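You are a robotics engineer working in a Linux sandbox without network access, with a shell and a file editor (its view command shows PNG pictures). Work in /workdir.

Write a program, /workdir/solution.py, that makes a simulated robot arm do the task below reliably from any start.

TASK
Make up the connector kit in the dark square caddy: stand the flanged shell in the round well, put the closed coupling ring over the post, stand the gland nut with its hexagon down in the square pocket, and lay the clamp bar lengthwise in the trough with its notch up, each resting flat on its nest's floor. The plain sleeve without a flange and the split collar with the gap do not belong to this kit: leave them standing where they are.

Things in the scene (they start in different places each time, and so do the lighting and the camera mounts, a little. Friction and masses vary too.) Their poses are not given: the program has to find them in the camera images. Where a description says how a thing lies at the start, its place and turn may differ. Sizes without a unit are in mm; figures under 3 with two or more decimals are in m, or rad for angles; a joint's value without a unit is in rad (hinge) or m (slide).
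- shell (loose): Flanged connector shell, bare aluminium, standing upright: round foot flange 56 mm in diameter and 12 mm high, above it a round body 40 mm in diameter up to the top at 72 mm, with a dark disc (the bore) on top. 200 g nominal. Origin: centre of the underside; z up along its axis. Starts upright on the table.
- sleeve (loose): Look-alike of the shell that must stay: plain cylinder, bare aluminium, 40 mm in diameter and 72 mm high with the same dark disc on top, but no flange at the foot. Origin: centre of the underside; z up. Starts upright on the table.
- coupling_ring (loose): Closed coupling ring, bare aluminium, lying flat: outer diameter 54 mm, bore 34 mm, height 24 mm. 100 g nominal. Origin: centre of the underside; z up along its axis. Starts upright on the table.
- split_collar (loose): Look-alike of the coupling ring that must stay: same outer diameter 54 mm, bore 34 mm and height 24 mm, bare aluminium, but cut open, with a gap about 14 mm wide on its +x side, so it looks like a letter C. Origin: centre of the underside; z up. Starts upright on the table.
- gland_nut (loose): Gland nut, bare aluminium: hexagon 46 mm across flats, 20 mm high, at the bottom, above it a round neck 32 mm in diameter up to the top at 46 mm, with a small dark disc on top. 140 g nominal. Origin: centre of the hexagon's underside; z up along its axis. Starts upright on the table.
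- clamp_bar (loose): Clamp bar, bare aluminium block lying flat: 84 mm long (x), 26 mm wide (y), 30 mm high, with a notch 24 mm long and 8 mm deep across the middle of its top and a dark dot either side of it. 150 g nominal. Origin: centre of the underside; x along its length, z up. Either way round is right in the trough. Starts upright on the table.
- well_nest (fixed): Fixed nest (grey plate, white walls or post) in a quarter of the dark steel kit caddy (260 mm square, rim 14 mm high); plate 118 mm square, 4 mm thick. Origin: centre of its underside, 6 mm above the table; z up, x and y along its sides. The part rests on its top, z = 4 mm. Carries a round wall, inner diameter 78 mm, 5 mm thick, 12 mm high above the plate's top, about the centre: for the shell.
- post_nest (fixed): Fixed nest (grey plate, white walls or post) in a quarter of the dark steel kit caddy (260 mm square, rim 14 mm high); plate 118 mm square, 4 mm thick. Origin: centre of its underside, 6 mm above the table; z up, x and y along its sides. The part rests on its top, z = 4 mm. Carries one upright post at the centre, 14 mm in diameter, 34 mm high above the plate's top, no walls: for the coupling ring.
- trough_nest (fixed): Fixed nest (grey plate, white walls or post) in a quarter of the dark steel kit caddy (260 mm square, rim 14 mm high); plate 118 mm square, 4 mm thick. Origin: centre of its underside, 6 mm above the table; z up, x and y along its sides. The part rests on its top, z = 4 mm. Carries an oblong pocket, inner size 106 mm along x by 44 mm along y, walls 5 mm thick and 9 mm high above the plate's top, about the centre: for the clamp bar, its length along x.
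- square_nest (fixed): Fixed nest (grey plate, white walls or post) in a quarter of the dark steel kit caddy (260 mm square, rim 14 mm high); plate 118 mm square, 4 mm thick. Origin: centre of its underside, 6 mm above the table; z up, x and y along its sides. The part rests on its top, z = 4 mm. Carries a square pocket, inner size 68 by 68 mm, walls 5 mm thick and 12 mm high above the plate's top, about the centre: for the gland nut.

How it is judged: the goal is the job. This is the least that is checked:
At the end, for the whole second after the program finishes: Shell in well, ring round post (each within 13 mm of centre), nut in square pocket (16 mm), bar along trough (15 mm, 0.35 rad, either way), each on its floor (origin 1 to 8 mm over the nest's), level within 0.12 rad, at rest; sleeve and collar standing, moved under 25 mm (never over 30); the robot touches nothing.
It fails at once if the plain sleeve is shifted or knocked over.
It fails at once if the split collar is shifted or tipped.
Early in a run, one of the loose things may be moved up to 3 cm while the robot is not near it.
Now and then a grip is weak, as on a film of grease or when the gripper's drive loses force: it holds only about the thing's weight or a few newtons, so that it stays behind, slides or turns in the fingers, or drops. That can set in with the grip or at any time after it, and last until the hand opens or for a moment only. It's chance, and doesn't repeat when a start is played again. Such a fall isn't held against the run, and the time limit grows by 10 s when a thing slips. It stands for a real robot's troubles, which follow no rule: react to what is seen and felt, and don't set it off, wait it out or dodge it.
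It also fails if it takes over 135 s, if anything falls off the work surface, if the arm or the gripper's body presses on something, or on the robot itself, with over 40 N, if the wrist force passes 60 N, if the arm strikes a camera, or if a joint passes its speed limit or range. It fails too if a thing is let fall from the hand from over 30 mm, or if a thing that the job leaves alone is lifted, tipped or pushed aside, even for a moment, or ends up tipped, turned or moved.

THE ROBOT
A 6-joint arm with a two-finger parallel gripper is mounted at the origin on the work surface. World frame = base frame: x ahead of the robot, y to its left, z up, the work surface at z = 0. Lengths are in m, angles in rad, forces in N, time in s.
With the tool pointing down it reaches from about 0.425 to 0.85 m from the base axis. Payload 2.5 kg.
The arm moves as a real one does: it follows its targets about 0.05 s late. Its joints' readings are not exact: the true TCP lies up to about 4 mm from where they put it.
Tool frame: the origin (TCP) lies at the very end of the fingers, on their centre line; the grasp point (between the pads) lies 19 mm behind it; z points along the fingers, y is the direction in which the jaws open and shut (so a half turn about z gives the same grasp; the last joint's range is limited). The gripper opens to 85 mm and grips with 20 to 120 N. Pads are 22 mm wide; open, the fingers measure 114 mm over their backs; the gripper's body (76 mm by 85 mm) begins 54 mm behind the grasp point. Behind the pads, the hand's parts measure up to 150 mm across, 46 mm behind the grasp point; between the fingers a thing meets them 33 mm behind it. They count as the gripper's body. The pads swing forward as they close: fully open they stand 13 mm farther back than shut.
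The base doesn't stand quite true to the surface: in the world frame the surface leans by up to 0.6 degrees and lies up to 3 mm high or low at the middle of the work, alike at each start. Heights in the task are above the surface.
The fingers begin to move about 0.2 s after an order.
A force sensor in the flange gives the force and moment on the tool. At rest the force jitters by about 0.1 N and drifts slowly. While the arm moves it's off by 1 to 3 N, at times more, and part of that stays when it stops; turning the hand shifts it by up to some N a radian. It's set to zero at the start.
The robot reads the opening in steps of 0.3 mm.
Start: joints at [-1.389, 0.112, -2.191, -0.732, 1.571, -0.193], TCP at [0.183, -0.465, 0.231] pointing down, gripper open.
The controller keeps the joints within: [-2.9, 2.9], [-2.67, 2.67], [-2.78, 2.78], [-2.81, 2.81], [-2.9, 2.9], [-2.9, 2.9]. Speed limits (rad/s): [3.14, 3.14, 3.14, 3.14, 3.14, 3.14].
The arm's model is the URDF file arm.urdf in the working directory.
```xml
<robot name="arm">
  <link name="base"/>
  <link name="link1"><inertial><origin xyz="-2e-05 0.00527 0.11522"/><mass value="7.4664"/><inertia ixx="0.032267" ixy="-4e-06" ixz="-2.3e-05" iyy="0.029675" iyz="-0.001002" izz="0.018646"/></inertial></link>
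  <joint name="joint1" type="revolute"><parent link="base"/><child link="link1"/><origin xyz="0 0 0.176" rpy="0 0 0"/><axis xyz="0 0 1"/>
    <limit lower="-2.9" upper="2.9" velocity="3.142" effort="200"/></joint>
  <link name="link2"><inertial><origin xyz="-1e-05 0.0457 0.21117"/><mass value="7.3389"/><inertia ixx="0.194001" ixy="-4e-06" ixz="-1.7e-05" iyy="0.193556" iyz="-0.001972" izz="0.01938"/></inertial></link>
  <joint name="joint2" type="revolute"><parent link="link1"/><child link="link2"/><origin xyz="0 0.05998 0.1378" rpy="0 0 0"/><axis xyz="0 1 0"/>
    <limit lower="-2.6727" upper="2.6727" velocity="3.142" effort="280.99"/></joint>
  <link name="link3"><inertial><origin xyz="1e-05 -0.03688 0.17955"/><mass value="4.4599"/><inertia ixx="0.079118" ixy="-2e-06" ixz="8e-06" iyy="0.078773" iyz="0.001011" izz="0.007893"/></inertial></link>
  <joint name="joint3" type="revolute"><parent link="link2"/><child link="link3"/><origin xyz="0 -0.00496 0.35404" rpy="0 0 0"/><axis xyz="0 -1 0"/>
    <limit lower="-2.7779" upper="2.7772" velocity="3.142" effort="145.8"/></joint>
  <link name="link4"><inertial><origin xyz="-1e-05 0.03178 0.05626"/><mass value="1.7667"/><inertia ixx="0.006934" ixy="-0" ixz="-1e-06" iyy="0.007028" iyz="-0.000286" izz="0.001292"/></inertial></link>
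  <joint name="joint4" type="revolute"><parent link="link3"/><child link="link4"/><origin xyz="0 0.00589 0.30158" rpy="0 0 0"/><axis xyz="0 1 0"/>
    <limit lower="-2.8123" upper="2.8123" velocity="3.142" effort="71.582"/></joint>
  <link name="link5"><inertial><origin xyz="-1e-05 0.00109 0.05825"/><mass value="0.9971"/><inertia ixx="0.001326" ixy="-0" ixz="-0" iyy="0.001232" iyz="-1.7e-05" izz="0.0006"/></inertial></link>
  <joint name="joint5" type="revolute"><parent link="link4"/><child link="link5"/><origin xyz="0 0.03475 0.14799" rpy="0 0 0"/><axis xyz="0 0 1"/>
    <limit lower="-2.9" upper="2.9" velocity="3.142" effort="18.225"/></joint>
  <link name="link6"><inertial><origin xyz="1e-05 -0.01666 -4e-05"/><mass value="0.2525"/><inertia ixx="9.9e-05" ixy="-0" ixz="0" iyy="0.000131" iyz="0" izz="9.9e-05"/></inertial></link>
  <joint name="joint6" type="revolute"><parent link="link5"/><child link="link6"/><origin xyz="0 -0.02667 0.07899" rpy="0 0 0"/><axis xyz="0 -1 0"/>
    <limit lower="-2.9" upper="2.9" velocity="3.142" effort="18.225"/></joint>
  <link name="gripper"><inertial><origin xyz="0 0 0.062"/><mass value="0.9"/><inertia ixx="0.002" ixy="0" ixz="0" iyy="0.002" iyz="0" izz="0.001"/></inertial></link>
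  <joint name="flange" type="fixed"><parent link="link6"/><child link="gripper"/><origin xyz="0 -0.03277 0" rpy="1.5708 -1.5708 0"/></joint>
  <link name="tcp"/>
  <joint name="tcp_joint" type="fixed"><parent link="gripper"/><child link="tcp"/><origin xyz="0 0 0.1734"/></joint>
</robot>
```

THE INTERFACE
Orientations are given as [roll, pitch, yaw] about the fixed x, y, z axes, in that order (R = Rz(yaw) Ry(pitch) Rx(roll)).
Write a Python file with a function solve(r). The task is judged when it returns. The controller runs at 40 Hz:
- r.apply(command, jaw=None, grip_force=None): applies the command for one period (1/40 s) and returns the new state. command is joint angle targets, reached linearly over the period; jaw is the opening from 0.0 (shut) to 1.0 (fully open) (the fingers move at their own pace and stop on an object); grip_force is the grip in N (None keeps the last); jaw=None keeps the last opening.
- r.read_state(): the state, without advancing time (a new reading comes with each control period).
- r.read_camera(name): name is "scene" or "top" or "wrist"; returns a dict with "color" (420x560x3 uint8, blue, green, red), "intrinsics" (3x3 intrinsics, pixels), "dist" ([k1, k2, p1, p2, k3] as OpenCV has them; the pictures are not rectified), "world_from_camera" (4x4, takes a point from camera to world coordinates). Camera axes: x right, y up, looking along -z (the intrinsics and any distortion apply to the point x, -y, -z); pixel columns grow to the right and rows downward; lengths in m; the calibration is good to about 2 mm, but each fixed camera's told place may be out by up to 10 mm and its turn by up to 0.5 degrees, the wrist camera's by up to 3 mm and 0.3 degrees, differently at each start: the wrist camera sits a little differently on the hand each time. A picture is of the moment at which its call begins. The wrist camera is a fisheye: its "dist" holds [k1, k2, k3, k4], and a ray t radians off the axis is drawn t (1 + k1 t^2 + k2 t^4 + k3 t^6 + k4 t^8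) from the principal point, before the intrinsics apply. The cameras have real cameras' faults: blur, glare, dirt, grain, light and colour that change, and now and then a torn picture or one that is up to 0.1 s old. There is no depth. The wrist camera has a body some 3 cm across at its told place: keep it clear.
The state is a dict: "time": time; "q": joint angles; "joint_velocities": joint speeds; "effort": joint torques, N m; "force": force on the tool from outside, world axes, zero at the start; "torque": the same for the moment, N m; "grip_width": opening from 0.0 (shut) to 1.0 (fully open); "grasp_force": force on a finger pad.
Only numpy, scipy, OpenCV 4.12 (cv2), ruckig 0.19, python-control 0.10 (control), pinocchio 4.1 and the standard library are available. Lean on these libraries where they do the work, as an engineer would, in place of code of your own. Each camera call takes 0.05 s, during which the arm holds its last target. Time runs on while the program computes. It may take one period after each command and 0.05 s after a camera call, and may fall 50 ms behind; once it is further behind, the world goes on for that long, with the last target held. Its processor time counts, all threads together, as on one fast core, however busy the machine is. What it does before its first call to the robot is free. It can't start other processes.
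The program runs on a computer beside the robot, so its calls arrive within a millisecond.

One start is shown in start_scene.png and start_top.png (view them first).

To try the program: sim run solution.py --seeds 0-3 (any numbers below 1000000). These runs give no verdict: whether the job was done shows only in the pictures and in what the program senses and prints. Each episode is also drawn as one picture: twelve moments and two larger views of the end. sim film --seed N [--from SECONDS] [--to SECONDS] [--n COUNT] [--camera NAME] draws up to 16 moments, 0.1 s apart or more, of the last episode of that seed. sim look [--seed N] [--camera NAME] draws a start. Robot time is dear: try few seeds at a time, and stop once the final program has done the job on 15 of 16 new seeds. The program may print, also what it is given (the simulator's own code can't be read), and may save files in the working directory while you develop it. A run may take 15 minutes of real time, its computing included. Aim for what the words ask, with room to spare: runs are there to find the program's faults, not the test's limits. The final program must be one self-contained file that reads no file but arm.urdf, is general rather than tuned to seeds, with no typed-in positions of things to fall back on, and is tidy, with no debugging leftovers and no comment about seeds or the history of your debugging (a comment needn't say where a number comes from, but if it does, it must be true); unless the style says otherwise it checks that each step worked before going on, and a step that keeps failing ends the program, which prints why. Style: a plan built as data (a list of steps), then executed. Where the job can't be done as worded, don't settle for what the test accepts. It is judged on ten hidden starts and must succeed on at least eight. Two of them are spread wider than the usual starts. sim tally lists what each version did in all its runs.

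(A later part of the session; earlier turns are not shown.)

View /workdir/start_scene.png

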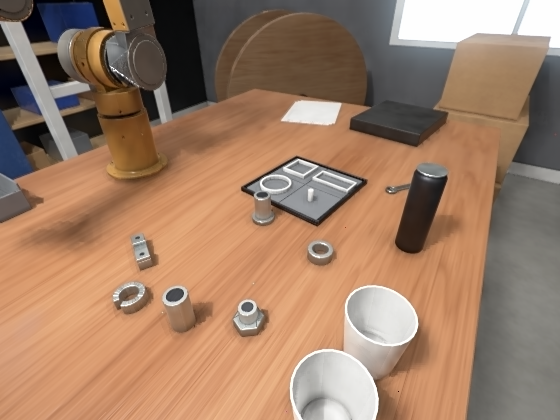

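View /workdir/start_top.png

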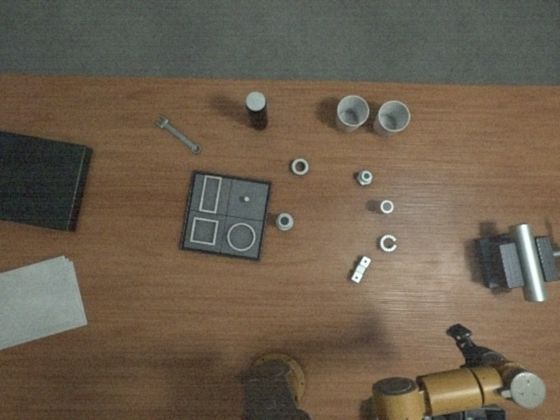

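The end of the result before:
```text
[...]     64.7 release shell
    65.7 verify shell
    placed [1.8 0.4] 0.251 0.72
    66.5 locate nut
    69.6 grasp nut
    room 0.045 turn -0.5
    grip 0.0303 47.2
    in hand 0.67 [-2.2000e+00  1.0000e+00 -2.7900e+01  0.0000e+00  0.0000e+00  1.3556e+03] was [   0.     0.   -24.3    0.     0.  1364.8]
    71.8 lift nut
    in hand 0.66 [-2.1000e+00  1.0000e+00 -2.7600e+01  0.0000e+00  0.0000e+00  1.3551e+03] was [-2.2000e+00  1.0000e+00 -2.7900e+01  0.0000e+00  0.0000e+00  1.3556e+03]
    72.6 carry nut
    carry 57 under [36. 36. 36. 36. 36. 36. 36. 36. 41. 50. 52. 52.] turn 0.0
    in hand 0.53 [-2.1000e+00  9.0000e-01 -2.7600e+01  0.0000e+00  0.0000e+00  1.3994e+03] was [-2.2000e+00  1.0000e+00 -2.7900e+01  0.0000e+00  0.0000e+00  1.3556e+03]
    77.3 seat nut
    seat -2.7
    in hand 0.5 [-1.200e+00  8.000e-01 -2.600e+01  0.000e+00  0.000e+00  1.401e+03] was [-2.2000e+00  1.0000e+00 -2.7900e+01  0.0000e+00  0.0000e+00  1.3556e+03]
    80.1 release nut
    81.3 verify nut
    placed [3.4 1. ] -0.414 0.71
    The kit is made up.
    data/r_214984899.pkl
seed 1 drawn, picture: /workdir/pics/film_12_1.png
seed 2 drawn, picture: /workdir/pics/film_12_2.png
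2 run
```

View /workdir/pics/film_12_2.png

```bash
cd /workdir; cat > dev/shots.py <<'E'
import pickle,sys,cv2,numpy as np
log,S=pickle.load(open(sys.argv[1],'rb')); a,b=float(sys.argv[2]),float(sys.argv[3]); cam=sys.argv[4] if len(sys.argv)>4 else 'wrist'
ims=[]
for s in S:
    if a<=s['t']<=b and s['name']==cam:
        im=s['color'].copy(); cv2.putText(im,'%.1f'%s['t'],(5,25),0,.8,(0,255,0),2); ims.append(im)
n=min(4,len(ims))
while len(ims)%n: ims.append(ims[0]*0)
cv2.imwrite('m.png',np.vstack([np.hstack(ims[i:i+n]) for i in range(0,len(ims),n)]))
E
python dev/shots.py data/r_214972376.pkl 16 67; python -c "
import pickle,numpy as np
np.set_printoptions(precision=3,suppress=True,linewidth=150)
l,_=pickle.load(open('data/r_214984899.pkl','rb')); print(l[(l[:,0]>18.4)&(l[:,0]<21)][::2,:6]); print(l[(l[:,0]>10.1)&(l[:,0]<10.9)][:,:6])"
```

View /workdir/m.png

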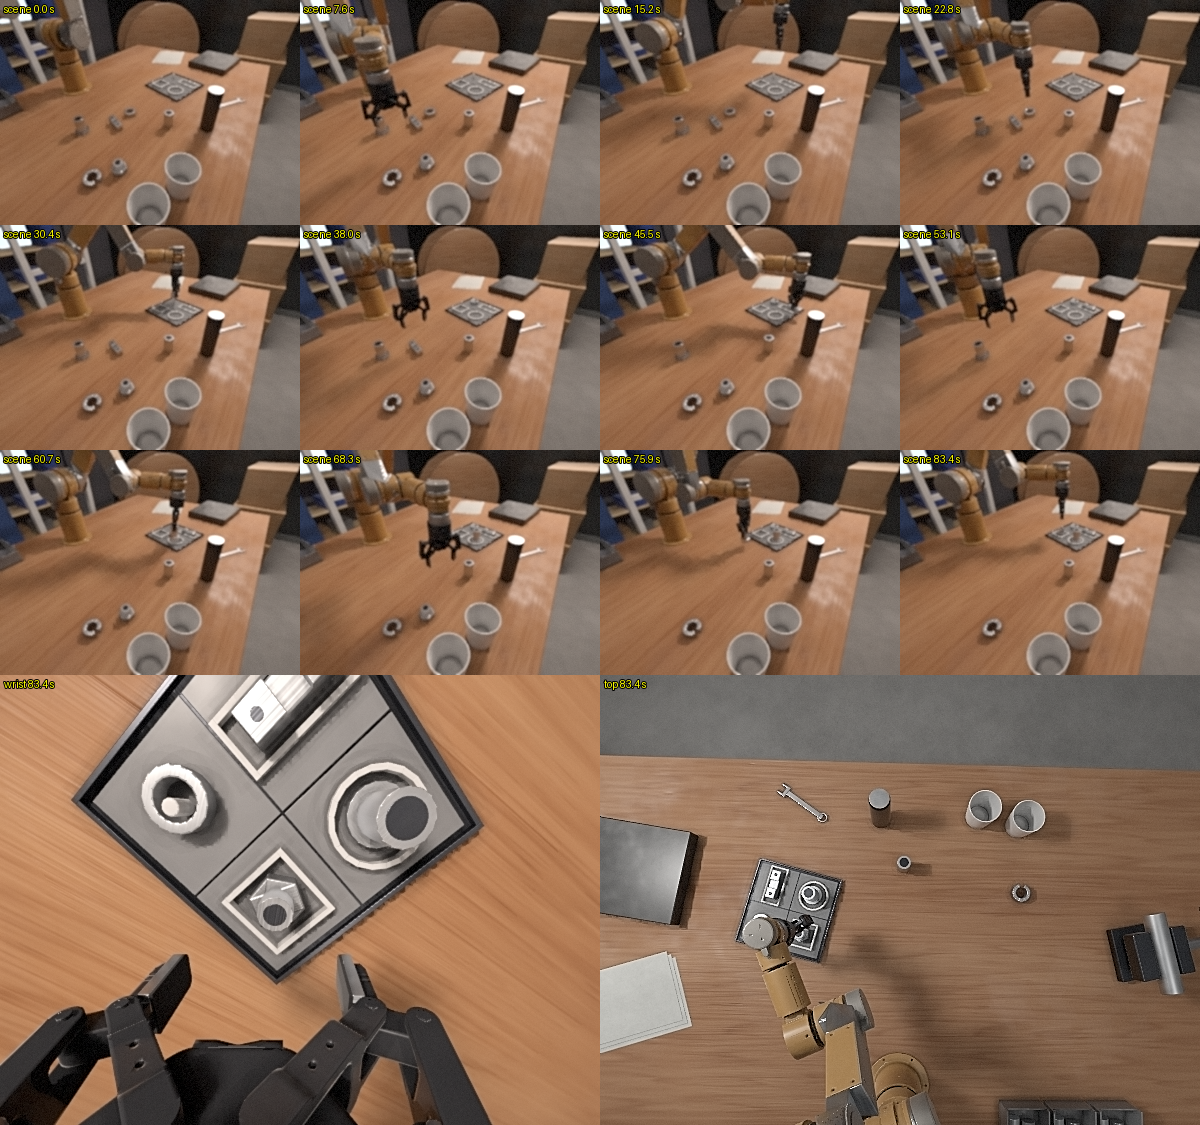

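```text
[[18.425  0.848  0.    -1.78   1.858 -0.272]
 [18.475  0.848  0.    -1.387  2.256 -0.303]
 [18.525  0.848  0.    -1.076  2.33  -0.305]
 [18.575  0.848  0.    -1.564  2.342 -0.567]
 [18.625  0.848  0.    -0.827  1.772  0.22 ]
 [18.675  0.848  0.    -1.171  1.462 -0.041]
 [18.725  0.779  0.    -0.971  1.983  0.139]
 [18.775  0.695  0.    -1.285  2.352 -0.208]
 [18.825  0.612 42.966 -6.591  4.493 16.406]
 [18.875  0.609 48.569 -0.233  1.818  4.743]
 [18.925  0.609 47.877 -1.076  1.513  0.539]
 [18.975  0.609 47.921 -0.687  2.071  0.718]
 [19.025  0.603 56.096 -0.993  1.453  1.334]
 [19.075  0.609 34.828 -1.048  1.852 -0.719]
 [19.125  0.615  8.516 -1.097  1.995 -0.306]
 [19.325  0.615  5.391 -1.51   2.434 -0.114]
 [19.375  0.615  5.384 -0.911  2.241 -0.636]
 [19.425  0.615  5.282 -1.185  1.964 -1.674]
 [19.475  0.615  5.063 -0.905  2.043 -1.357]
 [19.525  0.615  4.682 -1.331  1.642 -1.316]
 [19.575  0.615  4.147 -1.703  1.926 -1.253]
 [19.625  0.615  3.579 -1.491  1.403 -0.778]
 [19.675  0.615  3.953 -1.237  1.581 -0.117]
 [19.725  0.615  5.139 -0.898  1.129 -0.139]
 [19.775  0.615  5.284 -0.348  1.29   0.229]
 [19.825  0.615  5.447 -0.941  1.361  0.064]
 [19.875  0.615  5.509 -0.719  1.689  0.49 ]
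 [19.925  0.615  5.587 -0.742  1.546  0.103]
 [20.192  0.615  5.922 -0.579  1.48   0.018]
 [20.242  0.615  5.947 -0.675  1.397  0.153]
 [20.292  0.615  5.952 -0.728  1.038 -1.094]
 [20.342  0.615  5.538 -0.972  0.87  -2.209]
 [20.392  0.615  3.963 -1.058  2.441 -1.756]
 [20.442  0.579  0.    -0.856  1.931  0.685]
 [20.492  0.489  0.    -1.064  2.725 -0.204]
 [20.542  0.399  0.    -0.386  1.702  0.88 ]
 [20.592  0.306  0.    -0.787  1.333 -0.472]
 [20.642  0.21   0.    -1.284  2.239 -0.511]
 [20.692  0.192  0.    -0.235  2.    -0.187]
 [20.742  0.276  0.    -1.71   1.766 -0.203]
 [20.792  0.363  0.    -1.028  2.32   0.07 ]
 [20.842  0.45   0.    -1.315  1.229 -0.195]
 [20.892  0.537  0.    -1.335  1.803 -0.106]
 [20.942  0.624  0.    -1.392  1.562 -0.153]
 [20.992  0.71   0.    -1.392  1.756 -0.473]]
[[10.117  0.     0.     0.592  0.201 -0.521]
 [10.142  0.     0.     0.388  0.603 -0.382]
 [10.167  0.     0.     0.314  0.428  0.039]
 [10.192  0.     0.     0.083  0.134 -0.121]
 [10.217  0.     0.     0.306  0.445  0.14 ]
 [10.242  0.     0.     0.177  0.011  0.207]
 [10.267  0.     0.     0.444  0.063 -0.258]
 [10.292  0.     0.     0.328  0.192 -0.49 ]
 [10.317  0.     0.     0.617  0.48  -0.636]
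 [10.342  0.     4.311 -2.422  3.044  7.073]
 [10.367  0.     4.379 -5.045  4.23   9.538]
 [10.392  0.     6.552 -7.136  5.848 12.945]
 [10.417  0.     4.376 -5.753  4.487  9.088]
 [10.442  0.     5.657 -5.972  5.258 11.337]
 [10.467  0.     4.058 -5.159  4.206  8.038]
 [10.492  0.     1.328 -2.722  1.804  2.137]
 [10.517  0.     0.     0.798  0.936 -1.039]
 [10.542  0.     0.     0.345  0.232 -1.172]
 [10.567  0.     0.     0.061  0.286 -1.522]
 [10.592  0.     0.     0.367  0.356 -1.092]
 [10.617  0.     0.     0.673  0.941 -1.741]
 [10.642  0.     0.     0.808  1.086 -2.097]
 [10.667  0.     0.     0.769  1.519 -1.732]
 [10.692  0.     0.     1.514  1.801 -0.661]
 [10.717  0.     0.     0.793  1.91  -0.835]
 [10.742  0.     0.     0.644  0.648 -0.988]
 [10.767  0.     0.     0.599  0.925 -0.47 ]
 [10.792  0.     0.    -1.085  0.696 -1.205]
 [10.817  0.     0.    -3.214  0.738  4.315]
 [10.842  0.     0.     1.615 -0.745  9.31 ]
 [10.867  0.     0.     4.595 -1.243  8.219]
 [10.892  0.     0.     0.719 -0.704  4.539]]
```

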